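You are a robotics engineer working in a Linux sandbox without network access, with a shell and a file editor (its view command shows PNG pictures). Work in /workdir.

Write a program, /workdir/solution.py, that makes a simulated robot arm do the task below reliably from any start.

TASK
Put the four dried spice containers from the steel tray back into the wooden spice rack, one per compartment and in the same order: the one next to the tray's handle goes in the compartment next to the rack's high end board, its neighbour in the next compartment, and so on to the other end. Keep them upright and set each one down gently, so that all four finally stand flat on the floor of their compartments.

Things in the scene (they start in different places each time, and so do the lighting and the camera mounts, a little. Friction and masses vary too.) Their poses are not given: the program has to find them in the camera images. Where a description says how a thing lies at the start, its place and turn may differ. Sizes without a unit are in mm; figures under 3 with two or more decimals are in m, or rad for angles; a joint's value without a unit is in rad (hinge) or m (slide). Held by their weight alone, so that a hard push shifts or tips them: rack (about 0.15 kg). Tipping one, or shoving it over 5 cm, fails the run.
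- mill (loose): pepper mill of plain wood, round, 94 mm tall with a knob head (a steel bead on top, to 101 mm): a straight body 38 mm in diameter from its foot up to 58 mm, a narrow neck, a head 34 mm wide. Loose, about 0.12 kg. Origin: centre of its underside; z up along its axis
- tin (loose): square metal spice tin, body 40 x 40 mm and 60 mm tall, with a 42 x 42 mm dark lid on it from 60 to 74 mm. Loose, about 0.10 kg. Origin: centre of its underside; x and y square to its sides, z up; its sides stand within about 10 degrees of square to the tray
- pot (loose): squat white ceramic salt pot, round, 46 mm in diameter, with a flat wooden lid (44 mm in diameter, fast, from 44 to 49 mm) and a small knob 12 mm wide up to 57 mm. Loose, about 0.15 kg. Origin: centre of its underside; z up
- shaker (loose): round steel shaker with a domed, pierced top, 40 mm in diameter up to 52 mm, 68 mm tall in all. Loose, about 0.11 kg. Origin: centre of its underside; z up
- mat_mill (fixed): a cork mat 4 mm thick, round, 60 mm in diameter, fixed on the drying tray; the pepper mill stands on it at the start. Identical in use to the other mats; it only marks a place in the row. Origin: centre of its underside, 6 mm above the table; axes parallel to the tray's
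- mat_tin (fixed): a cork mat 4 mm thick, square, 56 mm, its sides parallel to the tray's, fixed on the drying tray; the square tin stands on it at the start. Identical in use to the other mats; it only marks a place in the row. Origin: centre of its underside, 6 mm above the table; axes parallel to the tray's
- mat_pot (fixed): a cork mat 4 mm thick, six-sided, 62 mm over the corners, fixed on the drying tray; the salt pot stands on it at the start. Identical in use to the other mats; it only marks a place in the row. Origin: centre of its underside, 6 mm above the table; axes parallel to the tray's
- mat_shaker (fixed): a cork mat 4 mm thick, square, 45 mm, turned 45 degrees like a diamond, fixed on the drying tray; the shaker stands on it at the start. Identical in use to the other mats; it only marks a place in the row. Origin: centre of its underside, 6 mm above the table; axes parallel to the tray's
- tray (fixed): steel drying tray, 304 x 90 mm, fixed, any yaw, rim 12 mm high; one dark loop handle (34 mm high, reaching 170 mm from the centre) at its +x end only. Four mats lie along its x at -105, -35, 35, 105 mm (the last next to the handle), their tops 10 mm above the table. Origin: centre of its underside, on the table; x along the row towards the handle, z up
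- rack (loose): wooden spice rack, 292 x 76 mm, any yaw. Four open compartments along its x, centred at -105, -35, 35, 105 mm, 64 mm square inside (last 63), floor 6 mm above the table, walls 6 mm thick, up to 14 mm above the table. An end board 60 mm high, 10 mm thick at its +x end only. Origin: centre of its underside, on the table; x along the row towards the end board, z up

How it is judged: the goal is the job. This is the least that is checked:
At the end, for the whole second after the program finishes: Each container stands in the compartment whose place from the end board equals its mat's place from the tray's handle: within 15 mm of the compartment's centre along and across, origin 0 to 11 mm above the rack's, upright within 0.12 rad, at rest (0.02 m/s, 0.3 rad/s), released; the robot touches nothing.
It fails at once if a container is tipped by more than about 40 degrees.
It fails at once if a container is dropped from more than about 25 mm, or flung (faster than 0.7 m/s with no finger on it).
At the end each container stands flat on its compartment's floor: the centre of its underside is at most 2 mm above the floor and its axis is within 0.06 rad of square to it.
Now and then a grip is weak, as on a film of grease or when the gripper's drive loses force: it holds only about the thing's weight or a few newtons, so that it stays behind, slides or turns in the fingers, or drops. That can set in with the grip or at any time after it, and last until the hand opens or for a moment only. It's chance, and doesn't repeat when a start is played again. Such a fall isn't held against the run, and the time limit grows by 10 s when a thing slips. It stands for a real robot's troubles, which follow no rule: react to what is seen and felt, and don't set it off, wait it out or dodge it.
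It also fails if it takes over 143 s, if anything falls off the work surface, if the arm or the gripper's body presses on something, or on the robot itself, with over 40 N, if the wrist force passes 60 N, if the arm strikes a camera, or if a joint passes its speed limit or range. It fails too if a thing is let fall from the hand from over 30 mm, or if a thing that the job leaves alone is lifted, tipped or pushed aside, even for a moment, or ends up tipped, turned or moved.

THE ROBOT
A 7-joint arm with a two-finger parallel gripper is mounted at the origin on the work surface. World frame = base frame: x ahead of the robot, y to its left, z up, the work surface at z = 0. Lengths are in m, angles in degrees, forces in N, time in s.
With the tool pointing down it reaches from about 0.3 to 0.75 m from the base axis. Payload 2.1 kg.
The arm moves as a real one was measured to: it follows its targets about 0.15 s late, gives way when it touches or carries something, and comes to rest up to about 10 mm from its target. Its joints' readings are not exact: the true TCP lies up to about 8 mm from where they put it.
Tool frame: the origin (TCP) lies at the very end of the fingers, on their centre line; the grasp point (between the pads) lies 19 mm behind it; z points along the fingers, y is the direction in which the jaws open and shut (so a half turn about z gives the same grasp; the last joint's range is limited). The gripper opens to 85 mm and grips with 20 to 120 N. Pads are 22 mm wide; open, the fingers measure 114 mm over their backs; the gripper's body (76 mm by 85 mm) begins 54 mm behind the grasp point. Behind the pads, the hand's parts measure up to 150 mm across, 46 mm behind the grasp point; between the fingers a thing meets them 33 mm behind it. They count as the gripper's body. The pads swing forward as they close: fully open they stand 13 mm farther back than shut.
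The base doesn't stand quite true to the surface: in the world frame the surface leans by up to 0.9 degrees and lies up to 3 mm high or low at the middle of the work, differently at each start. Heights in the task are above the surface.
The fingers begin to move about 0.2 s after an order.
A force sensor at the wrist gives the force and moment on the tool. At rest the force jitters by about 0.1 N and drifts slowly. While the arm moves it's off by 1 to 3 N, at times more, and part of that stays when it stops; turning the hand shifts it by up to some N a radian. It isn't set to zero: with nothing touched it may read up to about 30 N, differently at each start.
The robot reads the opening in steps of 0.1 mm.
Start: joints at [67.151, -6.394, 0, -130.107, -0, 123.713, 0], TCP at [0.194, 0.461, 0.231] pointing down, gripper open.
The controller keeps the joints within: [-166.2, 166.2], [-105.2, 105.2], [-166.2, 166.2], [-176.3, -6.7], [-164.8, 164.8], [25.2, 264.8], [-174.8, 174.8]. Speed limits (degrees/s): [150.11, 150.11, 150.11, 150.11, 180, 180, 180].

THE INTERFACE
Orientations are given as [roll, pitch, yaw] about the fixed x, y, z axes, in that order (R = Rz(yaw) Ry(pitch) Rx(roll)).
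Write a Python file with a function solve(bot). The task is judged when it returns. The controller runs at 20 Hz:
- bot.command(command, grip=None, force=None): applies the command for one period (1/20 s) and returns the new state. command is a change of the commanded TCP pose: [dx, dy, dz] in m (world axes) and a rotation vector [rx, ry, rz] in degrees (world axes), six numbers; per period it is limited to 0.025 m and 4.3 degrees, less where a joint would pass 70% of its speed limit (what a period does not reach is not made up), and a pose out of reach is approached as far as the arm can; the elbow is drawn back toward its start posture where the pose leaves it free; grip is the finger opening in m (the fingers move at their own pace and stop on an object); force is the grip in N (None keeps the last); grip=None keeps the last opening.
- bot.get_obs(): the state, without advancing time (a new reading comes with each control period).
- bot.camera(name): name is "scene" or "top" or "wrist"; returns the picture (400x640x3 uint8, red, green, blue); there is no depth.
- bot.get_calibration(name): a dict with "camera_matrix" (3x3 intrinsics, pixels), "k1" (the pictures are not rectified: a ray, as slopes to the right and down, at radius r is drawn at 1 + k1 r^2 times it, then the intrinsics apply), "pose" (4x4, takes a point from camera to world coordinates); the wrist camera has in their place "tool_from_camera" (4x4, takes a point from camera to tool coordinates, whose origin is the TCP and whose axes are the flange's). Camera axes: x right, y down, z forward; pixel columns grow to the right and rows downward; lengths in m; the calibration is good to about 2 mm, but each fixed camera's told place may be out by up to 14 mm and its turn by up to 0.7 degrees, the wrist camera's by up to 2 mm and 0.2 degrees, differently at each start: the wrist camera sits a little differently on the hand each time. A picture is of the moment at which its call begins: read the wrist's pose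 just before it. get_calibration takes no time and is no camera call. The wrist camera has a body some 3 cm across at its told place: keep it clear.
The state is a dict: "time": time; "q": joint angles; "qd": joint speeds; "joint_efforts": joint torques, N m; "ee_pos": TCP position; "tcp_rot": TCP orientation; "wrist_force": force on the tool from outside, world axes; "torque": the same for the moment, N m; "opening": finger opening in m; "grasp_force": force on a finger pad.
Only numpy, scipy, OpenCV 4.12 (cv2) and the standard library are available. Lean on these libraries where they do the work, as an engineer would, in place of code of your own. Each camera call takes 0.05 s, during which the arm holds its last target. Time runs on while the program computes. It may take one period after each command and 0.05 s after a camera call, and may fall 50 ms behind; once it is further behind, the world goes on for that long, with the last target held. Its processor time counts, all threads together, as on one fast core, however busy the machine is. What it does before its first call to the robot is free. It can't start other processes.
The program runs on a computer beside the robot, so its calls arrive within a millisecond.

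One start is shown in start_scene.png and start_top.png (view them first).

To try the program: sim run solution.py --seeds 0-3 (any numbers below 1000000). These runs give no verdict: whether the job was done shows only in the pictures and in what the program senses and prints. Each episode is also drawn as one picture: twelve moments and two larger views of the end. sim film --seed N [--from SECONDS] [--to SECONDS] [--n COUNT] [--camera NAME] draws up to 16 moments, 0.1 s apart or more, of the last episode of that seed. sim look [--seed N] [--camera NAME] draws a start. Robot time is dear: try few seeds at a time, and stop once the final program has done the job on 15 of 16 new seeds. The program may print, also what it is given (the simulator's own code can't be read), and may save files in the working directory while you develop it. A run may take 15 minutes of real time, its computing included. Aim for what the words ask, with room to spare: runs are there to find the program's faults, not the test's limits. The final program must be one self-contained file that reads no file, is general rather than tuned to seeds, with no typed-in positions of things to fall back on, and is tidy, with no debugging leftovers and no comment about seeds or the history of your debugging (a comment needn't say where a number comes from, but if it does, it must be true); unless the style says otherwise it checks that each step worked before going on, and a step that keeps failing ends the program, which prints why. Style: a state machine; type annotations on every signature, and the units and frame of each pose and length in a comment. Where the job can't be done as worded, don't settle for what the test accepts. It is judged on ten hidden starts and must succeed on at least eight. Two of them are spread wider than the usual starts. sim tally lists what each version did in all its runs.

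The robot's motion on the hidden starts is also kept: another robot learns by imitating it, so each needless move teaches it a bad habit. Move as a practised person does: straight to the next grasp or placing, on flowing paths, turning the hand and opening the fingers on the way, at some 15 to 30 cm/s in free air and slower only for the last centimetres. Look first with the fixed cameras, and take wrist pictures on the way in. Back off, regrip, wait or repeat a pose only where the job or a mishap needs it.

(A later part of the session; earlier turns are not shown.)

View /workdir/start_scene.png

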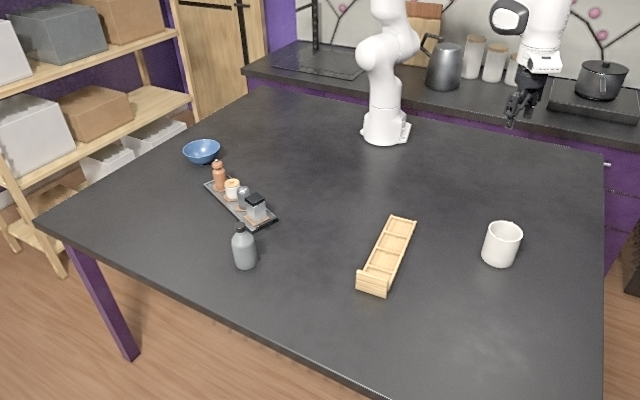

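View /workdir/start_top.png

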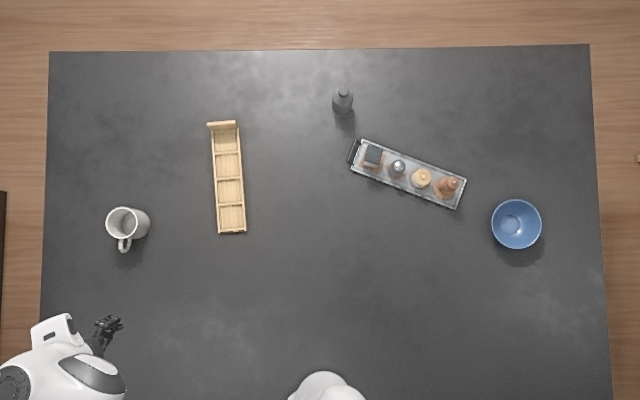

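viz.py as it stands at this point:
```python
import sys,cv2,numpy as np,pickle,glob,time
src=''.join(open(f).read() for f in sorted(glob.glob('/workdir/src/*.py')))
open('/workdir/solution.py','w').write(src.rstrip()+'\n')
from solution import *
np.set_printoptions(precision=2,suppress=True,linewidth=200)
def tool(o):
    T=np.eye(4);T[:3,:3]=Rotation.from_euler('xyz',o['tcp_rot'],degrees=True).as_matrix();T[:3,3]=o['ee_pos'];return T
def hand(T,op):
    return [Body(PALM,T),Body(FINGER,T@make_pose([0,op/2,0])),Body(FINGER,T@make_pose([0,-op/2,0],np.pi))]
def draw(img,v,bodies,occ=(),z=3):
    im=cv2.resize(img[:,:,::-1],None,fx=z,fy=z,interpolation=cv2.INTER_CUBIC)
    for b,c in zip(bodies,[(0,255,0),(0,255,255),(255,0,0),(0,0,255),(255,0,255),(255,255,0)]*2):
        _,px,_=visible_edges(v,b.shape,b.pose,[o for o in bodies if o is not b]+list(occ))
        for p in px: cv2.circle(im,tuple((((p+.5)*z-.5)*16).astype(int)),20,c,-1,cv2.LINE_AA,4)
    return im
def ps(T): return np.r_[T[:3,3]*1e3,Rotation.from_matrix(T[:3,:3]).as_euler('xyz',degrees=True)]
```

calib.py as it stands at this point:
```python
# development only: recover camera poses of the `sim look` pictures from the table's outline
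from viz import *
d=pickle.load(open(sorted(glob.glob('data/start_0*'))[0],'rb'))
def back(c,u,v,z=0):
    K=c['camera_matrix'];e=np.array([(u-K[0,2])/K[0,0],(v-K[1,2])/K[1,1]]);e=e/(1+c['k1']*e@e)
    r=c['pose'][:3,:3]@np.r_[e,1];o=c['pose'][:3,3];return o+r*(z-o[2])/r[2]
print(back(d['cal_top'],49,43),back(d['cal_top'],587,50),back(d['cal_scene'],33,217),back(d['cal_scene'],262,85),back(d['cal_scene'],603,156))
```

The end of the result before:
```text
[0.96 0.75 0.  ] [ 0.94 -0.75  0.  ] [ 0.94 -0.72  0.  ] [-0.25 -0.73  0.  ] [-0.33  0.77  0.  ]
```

```bash
cd /workdir; cat > calib.py <<'E'
# development only: recover camera poses of the `sim look` pictures from the table's outline
from viz import *
from scipy.optimize import least_squares
d=pickle.load(open(sorted(glob.glob('data/start_0*'))[0],'rb'))
TB=Shape([box((-300,950),(-750,750),(-1,0))],.02)
out={}
for s in range(len(glob.glob('looks/top_*'))):
  for n in ('top','scene'):
    img=cv2.imread(f'looks/{n}_{s}.png')[:,:,::-1].copy();c=dict(d['cal_'+n]);v=View(img,c,c['pose'])
    best=None
    for yw in (-1.5,0,1.5):
      for dz in(-.02,0,.02):
        p,_=search(v,TB,[make_pose([0,0,dz],yw*DEG)],[],.08)
        f=refine(v,TB,p,[],spread_of(25,20,.7,1.5),(8,5,3,2,1.4))
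        if best is None or f.support>best.support:best=f
    c['pose']=np.linalg.inv(best.pose)@c['pose'];out[s,n]=(img,c)
    if s<2 or best.support<.6:print(s,n,best.support,ps(c['pose']))
pickle.dump(out,open('data/looks.pkl','wb'))
E
for s in $(seq 40 79); do for c in top scene; do p=$(sim look --seed $s --camera $c | awk '{print $2}'); mv $p looks/${c}_$s.png; done; done; python3 calib.py
cat > src/d_survey.py <<'E'
# ---------------------------------------------------------------------------- survey

CELL = 5 * MM  # of the maps of the work surface
MAP_ORIGIN = np.array([0.10, -0.70])  # world x, y of cell (0, 0), m
MAP_CELLS = np.stack(np.meshgrid(np.arange(165), np.arange(281), indexing="ij"), axis=-1)


def map_points(height: float) -> Array:
    """World positions (m) of all map cells at a height (m)."""
    return np.dstack([MAP_ORIGIN + CELL * MAP_CELLS, np.full(MAP_CELLS.shape[:2], height)])


def paint(image: Array, pixels: Array, value: float) -> None:
    """Fill the convex hull of some pixels (column, row)."""
    cv2.fillConvexPoly(image, cv2.convexHull(pixels.round().astype(np.int32)), value)


def map_pixels(points: Array) -> Array:
    """Map cells (column, row) under world points (m)."""
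    return (points[..., :2] - MAP_ORIGIN)[..., ::-1] / CELL


def best_strip(mask: Array, length: float, width: float) -> Array:
    """World pose of the strip (m) that holds most of a map's mask; its two ends are not told apart."""
    best, half = (-1.0, np.eye(4)), int(length / CELL / 2) + 4
    for yaw in np.arange(0, 180, 5) * DEG:
        kernel = np.zeros((2 * half + 1, 2 * half + 1), np.float32)
        corners = transform(make_pose([0, 0, 0], yaw), box((-1, 1), (-1, 1), [0]) * [length, width, 0] / (2 * MM))
        paint(kernel, corners[:, 1::-1] / CELL + half, 1)
        held = cv2.filter2D(mask, -1, kernel / kernel.sum(), borderType=cv2.BORDER_CONSTANT)
        _, peak, _, (column, row) = cv2.minMaxLoc(held)
        if peak > best[0]:
            best = (peak, make_pose([*(MAP_ORIGIN + CELL * np.array([row, column])), 0], yaw))
    return best[1]


def find_fixture(top: View, scene: View, shape: Shape, marker: Shape, guess: Array, name: str) -> tuple[Array, Array]:
    """World poses of the tray or rack as each fixed camera has it. `marker` is the part at its +x end."""
    turns = [guess @ make_pose([0, 0, 0], yaw * DEG) for yaw in range(-12, 13, 2)]
    guess, _ = search(top, shape, turns, [], 50 * MM)
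    options = []
    for flip in (0, np.pi):
        poses, evidence = [], 0.0
        pose = guess @ make_pose([0, 0, 0], flip)
        for view, reach in ((top, 15 * MM), (scene, 50 * MM)):
            pose, score = search(view, shape, [pose], [], reach)
            pose = refine(view, shape, pose, [], spread_of(4, 2, 0.01, 1.5), (1.5, 1.0)).pose
            evidence += search(view, marker, [pose], [], 0)[1]
            poses.append(pose)
            DBG.append((name, flip, round(score,2), round(evidence,2)))
        options.append((evidence, poses))
    return max(options, key=lambda option: option[0])[1]
DBG=[]
BOARD=Shape([RACK.solids[1]],.003)
HANDLE=Shape([BARE_TRAY.solids[1]]+[box((152,167),(y-2,y+2),(20,24)) for y in (-33,33)],.003)
E
cat > t4.py <<'E'
from viz import *
L=pickle.load(open('data/looks.pkl','rb'));ims=[];res={}
for s in range(80):
    t0=time.time();top,sc=[View(L[s,n][0],L[s,n][1],L[s,n][1]['pose']) for n in('top','scene')];DBG.clear()
    w=(sample(top.warmth(),top.project(map_points(.015)))>12).astype(np.float32)
    g=best_strip(w,.292,.076);rk=find_fixture(top,sc,RACK,BOARD,g,'r')
    paint(w,map_pixels(transform(rk[0],box((-175,175),(-60,60),[0]))),0)
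    g=best_strip(w,.27,.06);tr=find_fixture(top,sc,BARE_TRAY,HANDLE,g,'t');res[s]=(rk,tr)
    print(s,'%.2f'%(time.time()-t0),' | '.join('%.2f %.2f  %.2f %.2f'%(a[2],b[2],a[3],b[3]-a[3]) for a,b in zip(DBG[::2],DBG[1::2])),ps(rk[0])[:2].round(),ps(tr[0])[:2].round())
pickle.dump(res,open('data/res.pkl','wb'))
E
python3 t4.py
```

```text
0 top 0.9404761904761905 [ 399.17  -26.88 1338.31 -175.17    0.35  -89.04]
0 scene 0.8443708609271523 [1378.06  457.52  741.77 -125.29   -0.58  118.82]
1 top 0.9523809523809523 [ 400.03  -21.22 1326.5  -174.96   -0.74  -88.97]
1 scene 0.8519736842105263 [1362.99  468.59  748.37 -126.32    0.44  119.89]
73 scene 0.5347222222222222 [1361.78  460.94  710.01 -124.67   -2.18  116.16]
0 0.60 0.63 0.54  0.74 0.53 | 0.57 0.41  0.19 0.01 | 0.55 0.42  0.00 0.33 | 0.58 0.40  0.23 0.23 [ 533. -278.] [595. 110.]
1 0.48 0.52 0.44  0.26 0.00 | 0.55 0.55  0.55 0.47 | 0.57 0.37  0.28 0.11 | 0.53 0.38  0.00 0.16 [479.  97.] [ 519. -226.]
2 0.50 0.55 0.49  0.19 0.18 | 0.57 0.56  0.42 0.49 | 0.47 0.44  0.03 0.14 | 0.48 0.41  0.19 0.24 [ 628. -280.] [544.  92.]
3 0.47 0.58 0.47  0.39 0.09 | 0.59 0.55  0.49 0.50 | 0.53 0.40  0.25 0.34 | 0.53 0.36  0.08 0.00 [434. 263.] [ 567. -178.]
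4 0.50 0.59 0.51  0.38 0.09 | 0.61 0.57  0.62 0.42 | 0.49 0.48  0.00 0.30 | 0.53 0.47  0.37 0.15 [ 522. -104.] [529. 262.]
5 0.62 0.59 0.60  0.30 0.22 | 0.61 0.64  0.57 0.63 | 0.54 0.36  0.00 0.12 | 0.57 0.36  0.35 0.19 [638. 120.] [ 552. -160.]
6 0.64 0.53 0.42  0.52 0.06 | 0.54 0.52  0.59 0.38 | 0.51 0.35  0.02 0.00 | 0.53 0.37  0.19 0.14 [ 554. -183.] [565. 117.]
7 0.64 0.59 0.51  0.56 0.49 | 0.55 0.44  0.44 0.34 | 0.53 0.39  0.02 0.31 | 0.55 0.40  0.30 0.22 [490. 175.] [ 570. -266.]
8 0.63 0.59 0.47  0.43 0.03 | 0.64 0.50  0.62 0.36 | 0.55 0.37  0.23 0.25 | 0.53 0.34  0.00 0.30 [ 566. -299.] [418. 161.]
9 0.46 0.60 0.61  0.45 0.55 | 0.55 0.51  0.20 0.00 | 0.58 0.35  0.25 0.09 | 0.53 0.35  0.00 0.02 [528. 242.] [ 588. -164.]
10 0.51 0.50 0.54  0.69 0.36 | 0.50 0.47  0.40 0.03 | 0.46 0.34  0.00 0.37 | 0.49 0.34  0.23 0.29 [ 492. -203.] [588. 113.]
11 0.62 0.59 0.53  0.35 0.35 | 0.63 0.56  0.72 0.42 | 0.56 0.40  0.00 0.38 | 0.61 0.41  0.36 0.36 [534. -87.] [567. 115.]
12 0.63 0.58 0.52  0.42 0.13 | 0.60 0.59  0.74 0.48 | 0.58 0.40  0.02 0.31 | 0.60 0.38  0.31 0.07 [504. 147.] [ 516. -150.]
13 0.61 0.52 0.57  0.16 0.30 | 0.55 0.62  0.39 0.65 | 0.59 0.35  0.16 0.20 | 0.63 0.36  0.34 0.15 [491. 266.] [478. -70.]
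14 0.62 0.65 0.58  0.58 0.49 | 0.62 0.47  0.51 0.01 | 0.56 0.34  0.29 0.12 | 0.52 0.33  0.00 0.02 [526.  99.] [ 544. -291.]
15 0.63 0.50 0.45  0.41 0.09 | 0.52 0.55  0.43 0.36 | 0.55 0.42  0.00 0.16 | 0.58 0.42  0.27 0.23 [ 519. -302.] [544. 122.]
16 0.64 0.61 0.59  0.48 0.45 | 0.55 0.48  0.25 0.07 | 0.51 0.37  0.03 0.01 | 0.52 0.39  0.32 0.27 [511. 226.] [ 548. -135.]
17 0.63 0.60 0.59  0.58 0.47 | 0.55 0.47  0.21 0.11 | 0.53 0.40  0.25 0.00 | 0.54 0.42  0.32 0.14 [ 497. -168.] [538. 209.]
18 0.69 0.57 0.58  0.54 0.44 | 0.53 0.45  0.56 0.00 | 0.56 0.46  0.00 0.21 | 0.58 0.46  0.30 0.31 [520. 111.] [ 494. -107.]
19 0.65 0.58 0.59  0.54 0.56 | 0.51 0.45  0.27 0.01 | 0.35 0.18  0.10 0.29 | 0.34 0.18  0.00 0.16 [559. 256.] [ 425. -298.]
20 0.60 0.58 0.57  0.55 0.44 | 0.56 0.51  0.24 0.07 | 0.59 0.44  0.38 0.33 | 0.53 0.42  0.03 0.10 [628. 208.] [ 539. -251.]
21 0.61 0.53 0.56  0.25 0.59 | 0.54 0.58  0.52 0.61 | 0.62 0.48  0.00 0.39 | 0.64 0.47  0.33 0.34 [ 522. -154.] [602.  80.]
22 0.61 0.61 0.56  0.51 0.53 | 0.54 0.47  0.31 0.17 | 0.57 0.36  0.40 0.31 | 0.53 0.34  0.00 0.04 [570. 261.] [ 462. -229.]
23 0.62 0.58 0.50  0.41 0.07 | 0.60 0.61  0.55 0.61 | 0.52 0.39  0.00 0.31 | 0.54 0.37  0.21 0.00 [ 555. -273.] [577. 197.]
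24 0.62 0.58 0.55  0.25 0.25 | 0.59 0.64  0.65 0.58 | 0.62 0.33  0.18 0.35 | 0.60 0.31  0.00 0.13 [440. 246.] [ 493. -166.]
25 0.62 0.58 0.57  0.57 0.56 | 0.55 0.46  0.22 0.10 | 0.51 0.40  0.00 0.02 | 0.54 0.42  0.24 0.11 [ 445. -318.] [535. 292.]
26 0.60 0.49 0.56  0.31 0.28 | 0.55 0.61  0.58 0.59 | 0.51 0.39  0.23 0.18 | 0.49 0.37  0.13 0.00 [ 653. -223.] [474. 295.]
27 0.64 0.56 0.48  0.37 0.09 | 0.58 0.56  0.38 0.58 | 0.54 0.36  0.18 0.00 | 0.55 0.37  0.23 0.10 [607. 274.] [613. -71.]
28 0.63 0.64 0.52  0.55 0.47 | 0.63 0.42  0.50 0.08 | 0.56 0.46  0.00 0.40 | 0.58 0.42  0.19 0.05 [ 434. -131.] [538. 291.]
29 0.68 0.58 0.46  0.44 0.03 | 0.62 0.53  0.59 0.63 | 0.54 0.32  0.00 0.04 | 0.58 0.33  0.34 0.12 [ 460. -140.] [413. 301.]
30 0.67 0.53 0.56  0.16 0.48 | 0.59 0.55  0.43 0.55 | 0.54 0.49  0.19 0.33 | 0.54 0.48  0.03 0.16 [ 517. -234.] [550.  76.]
31 0.66 0.57 0.51  0.46 0.00 | 0.60 0.59  0.78 0.51 | 0.53 0.34  0.04 0.02 | 0.55 0.37  0.22 0.32 [566. 126.] [ 486. -218.]
32 0.68 0.51 0.60  0.43 0.57 | 0.51 0.49  0.42 0.00 | 0.58 0.39  0.02 0.01 | 0.62 0.41  0.38 0.17 [554. 294.] [627. -76.]
33 0.60 0.64 0.60  0.62 0.50 | 0.60 0.48  0.55 0.05 | 0.55 0.36  0.10 0.28 | 0.59 0.37  0.29 0.30 [515. 164.] [564. -73.]
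34 0.63 0.55 0.50  0.50 0.38 | 0.56 0.39  0.49 0.12 | 0.49 0.30  0.19 0.34 | 0.49 0.27  0.00 0.00 [ 469. -171.] [513. 146.]
35 0.63 0.51 0.54  0.50 0.43 | 0.46 0.48  0.26 0.00 | 0.54 0.35  0.41 0.24 | 0.52 0.35  0.11 0.18 [523. 137.] [ 441. -295.]
36 0.64 0.57 0.50  0.65 0.36 | 0.56 0.40  0.42 0.31 | 0.57 0.36  0.00 0.00 | 0.62 0.39  0.42 0.21 [ 600. -101.] [395. 235.]
37 0.64 0.58 0.60  0.25 0.29 | 0.61 0.66  0.59 0.60 | 0.50 0.34  0.15 0.32 | 0.48 0.31  0.00 0.06 [528. 256.] [ 557. -228.]
38 0.64 0.58 0.55  0.42 0.58 | 0.55 0.41  0.51 0.00 | 0.54 0.30  0.19 0.33 | 0.54 0.26  0.02 0.00 [ 533. -301.] [502. 281.]
39 0.63 0.60 0.48  0.36 0.10 | 0.62 0.56  0.67 0.43 | 0.62 0.40  0.02 0.12 | 0.63 0.40  0.45 0.15 [496. 189.] [ 499. -181.]
40 0.61 0.50 0.53  0.15 0.00 | 0.53 0.63  0.43 0.57 | 0.49 0.29  0.01 0.15 | 0.50 0.30  0.18 0.27 [607. 281.] [ 569. -147.]
41 0.63 0.52 0.56  0.38 0.54 | 0.48 0.44  0.22 0.00 | 0.38 0.37  0.32 0.09 | 0.36 0.37  0.36 0.08 [ 578. -295.] [662.  94.]
42 0.62 0.65 0.58  0.70 0.59 | 0.63 0.47  0.39 0.03 | 0.51 0.36  0.25 0.26 | 0.51 0.34  0.12 0.12 [ 522. -170.] [576. 252.]
43 0.63 0.60 0.42  0.57 0.00 | 0.63 0.53  0.55 0.51 | 0.50 0.34  0.38 0.05 | 0.49 0.35  0.02 0.14 [ 452. -259.] [453. 288.]
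44 0.65 0.60 0.41  0.53 0.17 | 0.62 0.49  0.59 0.42 | 0.57 0.33  0.27 0.00 | 0.55 0.36  0.00 0.34 [ 449. -121.] [490. 231.]
45 0.63 0.51 0.61  0.47 0.51 | 0.46 0.46  0.25 0.08 | 0.52 0.41  0.24 0.24 | 0.49 0.39  0.05 0.00 [ 582. -278.] [641.  90.]
46 0.68 0.58 0.53  0.71 0.49 | 0.57 0.42  0.46 0.00 | 0.58 0.35  0.22 0.36 | 0.56 0.34  0.03 0.19 [ 467. -207.] [598. 156.]
47 0.46 0.62 0.53  0.64 0.57 | 0.58 0.45  0.23 0.07 | 0.59 0.43  0.00 0.33 | 0.62 0.41  0.23 0.19 [ 564. -301.] [525. 305.]
48 0.62 0.59 0.55  0.55 0.47 | 0.54 0.42  0.43 0.02 | 0.62 0.39  0.40 0.23 | 0.61 0.36  0.10 0.01 [ 598. -293.] [558. 168.]
49 0.62 0.57 0.44  0.18 0.09 | 0.60 0.54  0.49 0.52 | 0.59 0.47  0.42 0.41 | 0.57 0.45  0.01 0.14 [ 668. -267.] [540. 135.]
50 0.60 0.65 0.58  0.56 0.51 | 0.60 0.42  0.42 0.05 | 0.61 0.38  0.21 0.25 | 0.59 0.38  0.00 0.34 [ 520. -194.] [532. 287.]
51 0.63 0.62 0.54  0.53 0.58 | 0.54 0.46  0.22 0.00 | 0.52 0.39  0.00 0.31 | 0.56 0.41  0.27 0.34 [607. 306.] [ 529. -120.]
52 0.53 0.55 0.62  0.16 0.43 | 0.59 0.64  0.57 0.57 | 0.60 0.35  0.00 0.23 | 0.64 0.34  0.21 0.12 [464. 278.] [ 554. -144.]
53 0.50 0.58 0.57  0.56 0.45 | 0.55 0.45  0.48 0.03 | 0.57 0.42  0.31 0.33 | 0.54 0.41  0.00 0.26 [477.  97.] [ 532. -209.]
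54 0.65 0.54 0.51  0.35 0.06 | 0.56 0.59  0.75 0.50 | 0.52 0.40  0.15 0.08 | 0.50 0.38  0.03 0.03 [428. 197.] [ 620. -127.]
55 0.65 0.50 0.54  0.45 0.45 | 0.51 0.48  0.24 0.00 | 0.58 0.37  0.00 0.33 | 0.60 0.36  0.24 0.21 [584. 315.] [ 524. -208.]
56 0.65 0.52 0.45  0.51 0.00 | 0.55 0.52  0.59 0.45 | 0.50 0.43  0.21 0.26 | 0.49 0.39  0.13 0.02 [622. -90.] [562. 260.]
57 0.63 0.60 0.54  0.75 0.53 | 0.56 0.41  0.32 0.01 | 0.50 0.39  0.08 0.00 | 0.52 0.40  0.29 0.15 [ 532. -203.] [557. 182.]
58 0.68 0.48 0.51  0.28 0.01 | 0.53 0.57  0.53 0.49 | 0.54 0.37  0.00 0.34 | 0.56 0.38  0.22 0.33 [630. 287.] [ 635. -286.]
59 0.69 0.63 0.60  0.45 0.58 | 0.58 0.49  0.18 0.15 | 0.59 0.36  0.04 0.00 | 0.60 0.36  0.23 0.07 [471. 211.] [ 541. -220.]
60 0.68 0.58 0.62  0.47 0.59 | 0.56 0.54  0.18 0.16 | 0.55 0.40  0.00 0.33 | 0.58 0.39  0.23 0.24 [587. 286.] [ 533. -158.]
61 0.71 0.59 0.57  0.50 0.54 | 0.56 0.47  0.23 0.06 | 0.56 0.37  0.31 0.29 | 0.54 0.33  0.01 0.00 [644. 246.] [603. -69.]
62 0.58 0.50 0.59  0.51 0.45 | 0.45 0.50  0.36 0.00 | 0.56 0.39  0.03 0.17 | 0.57 0.42  0.28 0.32 [547. 269.] [ 632. -101.]
63 0.59 0.58 0.47  0.24 0.17 | 0.60 0.55  0.57 0.43 | 0.52 0.33  0.15 0.35 | 0.52 0.30  0.12 0.00 [559. 256.] [ 497. -195.]
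64 0.66 0.52 0.53  0.55 0.43 | 0.49 0.40  0.35 0.00 | 0.56 0.35  0.03 0.00 | 0.58 0.35  0.24 0.07 [458. 222.] [ 567. -207.]
65 0.63 0.56 0.59  0.35 0.47 | 0.57 0.61  0.51 0.50 | 0.64 0.37  0.09 0.25 | 0.66 0.35  0.41 0.14 [456. 137.] [ 538. -192.]
66 0.64 0.46 0.45  0.33 0.05 | 0.52 0.59  0.49 0.49 | 0.58 0.48  0.25 0.37 | 0.55 0.44  0.01 0.00 [628. 293.] [ 560. -112.]
67 0.64 0.54 0.48  0.24 0.00 | 0.54 0.59  0.61 0.57 | 0.55 0.36  0.03 0.15 | 0.58 0.38  0.41 0.06 [413. 269.] [ 489. -230.]
68 0.67 0.62 0.59  0.56 0.49 | 0.58 0.44  0.40 0.02 | 0.58 0.43  0.28 0.17 | 0.57 0.39  0.03 0.00 [ 578. -188.] [540. 194.]
69 0.57 0.61 0.44  0.50 0.00 | 0.63 0.55  0.42 0.53 | 0.56 0.36  0.30 0.12 | 0.53 0.35  0.00 0.06 [ 538. -185.] [548. 189.]
70 0.36 0.59 0.53  0.22 0.03 | 0.61 0.59  0.49 0.44 | 0.58 0.38  0.28 0.32 | 0.54 0.41  0.00 0.39 [ 500. -199.] [551.  93.]
71 0.40 0.53 0.49  0.38 0.10 | 0.60 0.58  0.52 0.57 | 0.57 0.34  0.29 0.38 | 0.56 0.31  0.08 0.00 [ 587. -240.] [504. 138.]
72 0.44 0.59 0.57  0.25 0.42 | 0.61 0.62  0.34 0.56 | 0.52 0.47  0.18 0.22 | 0.54 0.47  0.29 0.26 [582. 288.] [ 481. -221.]
73 0.48 0.55 0.32  0.35 0.00 | 0.58 0.35  0.73 0.19 | 0.59 0.27  0.34 0.14 | 0.56 0.28  0.00 0.01 [629. 159.] [ 539. -114.]
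74 0.47 0.61 0.56  0.42 0.58 | 0.58 0.45  0.43 0.00 | 0.60 0.37  0.41 0.41 | 0.56 0.35  0.00 0.01 [573. 190.] [ 545. -191.]
75 0.50 0.59 0.55  0.50 0.44 | 0.58 0.43  0.42 0.04 | 0.58 0.36  0.30 0.29 | 0.56 0.39  0.00 0.32 [ 610. -115.] [621. 116.]
76 0.48 0.62 0.59  0.68 0.45 | 0.59 0.51  0.34 0.02 | 0.55 0.39  0.29 0.23 | 0.52 0.37  0.00 0.05 [ 505. -194.] [565. 198.]
77 0.39 0.54 0.54  0.17 0.13 | 0.58 0.67  0.41 0.60 | 0.51 0.37  0.03 0.01 | 0.54 0.38  0.34 0.08 [668. 252.] [ 564. -211.]
78 0.37 0.54 0.50  0.23 0.09 | 0.57 0.58  0.52 0.47 | 0.53 0.27  0.37 0.13 | 0.50 0.26  0.04 0.04 [577. 194.] [ 579. -101.]
79 0.44 0.51 0.45  0.14 0.00 | 0.54 0.56  0.52 0.52 | 0.49 0.37  0.11 0.42 | 0.53 0.34  0.29 0.06 [540. 256.] [ 418. -276.]
```

```bash
cd /workdir; cat > t5.py <<'E'
from viz import *
L=pickle.load(open('data/looks.pkl','rb'));res=pickle.load(open('data/res.pkl','rb'));ims=[]
g=np.stack(np.meshgrid(np.arange(-200,200,1.),np.arange(-60,60,1.),[15.]),-1)[:,:,0]*MM
for s in range(80):
    top=View(L[s,'top'][0],L[s,'top'][1],L[s,'top'][1]['pose'])
    im=sample(L[s,'top'][0],top.project(transform(res[s][1][0],g)))[:,:,::-1].copy();cv2.putText(im,str(s),(0,15),0,.5,(0,255,0));ims.append(im)
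cv2.imwrite('m.png',np.vstack([np.hstack(ims[i:i+5]) for i in range(0,80,5)]))
E
python3 t5.py
```

View /workdir/m.png

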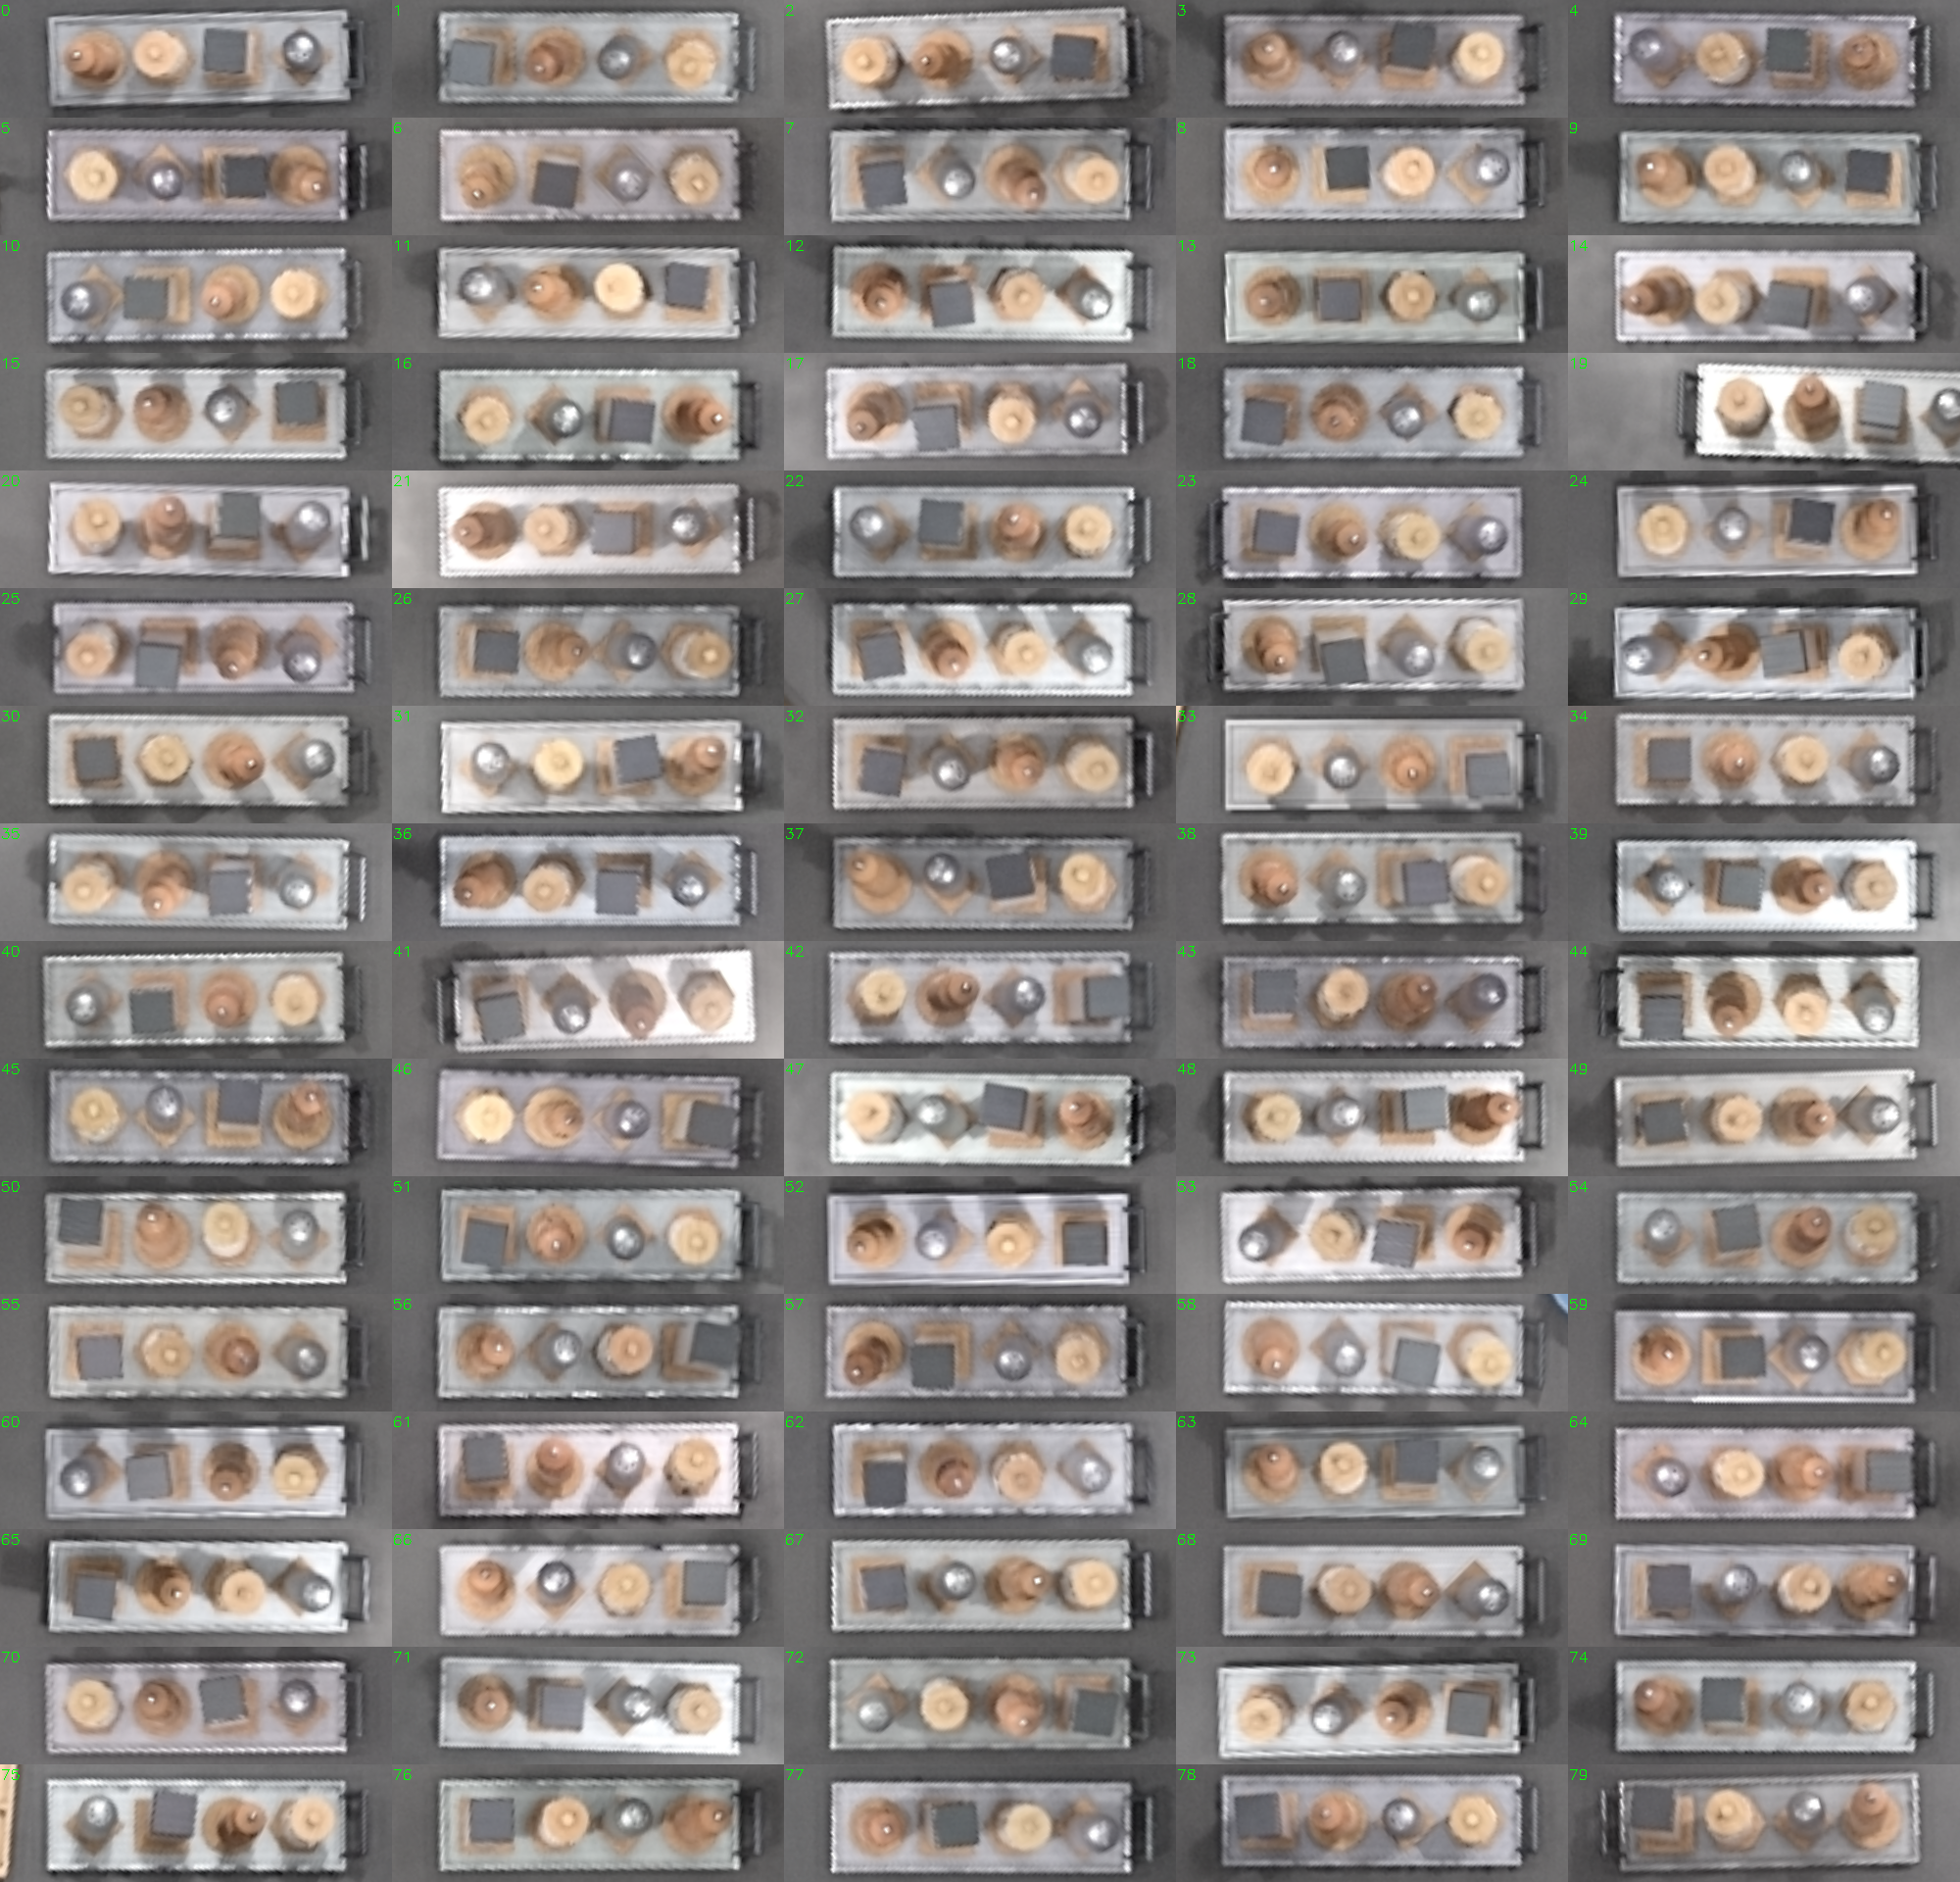

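```bash
cd /workdir; cat > t6.py <<'E'
from viz import *
L=pickle.load(open('data/looks.pkl','rb'));res=pickle.load(open('data/res.pkl','rb'));ims=[]
OUT=Shape([box((-152,152),(-45,45),(11,12))],.006)
g=np.stack(np.meshgrid(np.arange(-200,200,1.),np.arange(-60,60,1.),[15.]),-1)[:,:,0]*MM
F=[];R={}
for s in range(80):
    top,sc=[View(L[s,n][0],L[s,n][1],L[s,n][1]['pose']) for n in('top','scene')]
    w=np.clip(sample(top.warmth(),top.project(map_points(.015)))-4,0,10)
    paint(w,map_pixels(transform(res[s][0][0],box((-175,175),(-60,60),[0]))),0)
    p=best_strip(w,.27,.06)
    p,sco=search(top,OUT,[p@make_pose([0,0,0],y*DEG) for y in np.arange(-12,12.1,1.5)],[],.09)
    p=refine(top,OUT,p,[],spread_of(4,.01,.01,1.5),(1.5,1)).pose
    if (p[:2,0]@res[s][1][0][:2,0]<0)!=(s in(19,23,28,41,44,79)):p=p@make_pose([0,0,0],np.pi)
    R[s]=p
    fe=[]
    for q in (p,p@make_pose([0,0,0],np.pi)):
        lum=lambda P:np.log(sample(top.lab,top.project(transform(q,P*MM)))[...,0]+5)
        t=np.linspace(0,1,8)[:,None,None];arm=np.array([[[150,-31,13],[150,31,13]]])*(1-t)+t*np.array([[[165,-31,28],[165,31,28]]])
        A=((lum(arm+[0,7,0])+lum(arm-[0,7,0]))/2-lum(arm)).mean()
        z=lum(np.stack(np.meshgrid(np.arange(156,172,2.),np.arange(-34,35,2.),[20.]),-1)[:,:,0])
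        o=lum(np.stack(np.meshgrid(np.arange(180,196,2.),np.arange(-34,35,2.),[0.]),-1)[:,:,0])
        fe.append([A,np.median(o)-np.percentile(z,20),z.std(),-np.percentile(z,20)])
    F.append(np.array(fe[0])-fe[1]);print(s,'%.2f'%sco,F[-1])
    im=sample(L[s,'top'][0],top.project(transform(p,g)))[:,:,::-1].copy();cv2.putText(im,str(s),(0,15),0,.5,(0,255,0));cv2.rectangle(im,(48,15),(352,105),(0,0,255));ims.append(im)
F=np.array(F);print(F.min(0),F.mean(0),F.std(0));pickle.dump(R,open('data/tray.pkl','wb'))
cv2.imwrite('m.png',np.vstack([np.hstack(ims[i:i+5]) for i in range(0,80,5)]))
E
python3 t6.py
```

View /workdir/m.png

```text
0 0.78 [-0.02  0.51  0.22  0.58]
1 0.77 [ 0.07  0.13  0.07 -0.06]
2 0.77 [-0.05  0.6   0.3   0.84]
3 0.75 [ 0.44 -0.    0.04 -0.06]
4 0.70 [0.15 0.29 0.2  0.23]
5 0.78 [0.02 0.43 0.34 0.81]
6 0.77 [0.18 0.31 0.08 0.59]
7 0.75 [0.26 0.12 0.13 0.41]
8 0.79 [0.29 0.2  0.15 0.49]
9 0.76 [ 0.12  0.07  0.05 -0.06]
10 0.72 [0.02 0.19 0.11 0.24]
11 0.79 [ 0.14 -0.05  0.05 -0.03]
12 0.78 [ 0.36 -0.03  0.   -0.23]
13 0.81 [-0.05  0.39  0.32  0.73]
14 0.78 [-0.07  0.46  0.31  0.91]
15 0.76 [0.13 0.28 0.11 0.47]
16 0.76 [0.35 0.21 0.04 0.11]
17 0.73 [0.06 0.35 0.3  0.84]
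18 0.79 [0.19 0.23 0.08 0.  ]
19 0.78 [0.33 0.51 0.14 0.25]
20 0.80 [-0.    0.25  0.36  0.66]
21 0.80 [0.04 0.27 0.26 0.83]
22 0.80 [ 0.19  0.06  0.1  -0.16]
23 0.76 [0.07 0.4  0.15 0.4 ]
24 0.81 [0.18 0.38 0.15 0.46]
25 0.75 [ 0.32  0.05  0.06 -0.08]
26 0.74 [0.18 0.12 0.09 0.46]
27 0.76 [ 0.31 -0.02 -0.02 -0.05]
28 0.77 [0.01 0.54 0.26 0.84]
29 0.74 [-0.04  0.22  0.14  0.05]
30 0.79 [0.1  0.15 0.06 0.24]
31 0.81 [0.06 0.33 0.27 0.67]
32 0.81 [-0.02  0.49  0.45  0.9 ]
33 0.79 [0.05 0.39 0.22 0.54]
34 0.74 [0.26 0.18 0.07 0.17]
35 0.73 [ 0.25 -0.04  0.11 -0.05]
36 0.76 [ 0.19 -0.08  0.01 -0.31]
37 0.72 [ 0.23  0.   -0.01  0.02]
38 0.75 [0.26 0.29 0.07 0.33]
39 0.82 [ 0.54  0.03  0.   -0.45]
40 0.77 [0.18 0.33 0.07 0.2 ]
41 0.75 [0.17 0.41 0.2  0.81]
42 0.72 [0.22 0.12 0.04 0.24]
43 0.70 [0.54 0.17 0.11 0.13]
44 0.79 [0.3  0.49 0.2  0.76]
45 0.71 [0.09 0.36 0.2  0.49]
46 0.70 [0.13 0.19 0.13 0.52]
47 0.80 [-0.17  0.57  0.41  1.08]
48 0.82 [ 0.56 -0.04  0.06 -0.39]
49 0.74 [ 0.37  0.14  0.06 -0.35]
50 0.80 [0.11 0.38 0.12 0.41]
51 0.76 [0.11 0.43 0.2  0.39]
52 0.81 [0.15 0.47 0.16 0.43]
53 0.78 [0.09 0.48 0.24 0.76]
54 0.72 [0.04 0.21 0.09 0.36]
55 0.79 [-0.    0.3   0.15  0.51]
56 0.74 [0.14 0.13 0.04 0.24]
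57 0.72 [-0.06  0.61  0.36  0.97]
58 0.75 [0.2  0.15 0.05 0.19]
59 0.76 [0.07 0.26 0.12 0.41]
60 0.75 [0.16 0.27 0.11 0.22]
61 0.77 [0.23 0.34 0.11 0.15]
62 0.75 [0.3  0.24 0.08 0.07]
63 0.75 [ 0.2  -0.04 -0.02 -0.02]
64 0.81 [0.25 0.18 0.16 0.39]
65 0.82 [ 0.37  0.11 -0.03 -0.4 ]
66 0.78 [0.18 0.37 0.2  0.64]
67 0.82 [0.11 0.29 0.34 0.62]
68 0.82 [0.15 0.15 0.16 0.35]
69 0.72 [0.12 0.26 0.22 0.47]
70 0.78 [0.02 0.25 0.12 0.44]
71 0.79 [ 0.25 -0.03 -0.02 -0.25]
72 0.75 [-0.21  0.38  0.27  0.73]
73 0.79 [-0.07  0.48  0.35  0.92]
74 0.82 [ 0.31  0.09  0.12 -0.2 ]
75 0.76 [0.32 0.37 0.1  0.5 ]
76 0.77 [0.2  0.35 0.24 0.64]
77 0.81 [0.07 0.46 0.37 0.92]
78 0.75 [ 0.21  0.04  0.05 -0.12]
79 0.71 [0.04 0.37 0.26 0.78]
[-0.21 -0.08 -0.03 -0.45] [0.16 0.25 0.15 0.34] [0.15 0.17 0.11 0.38]
```

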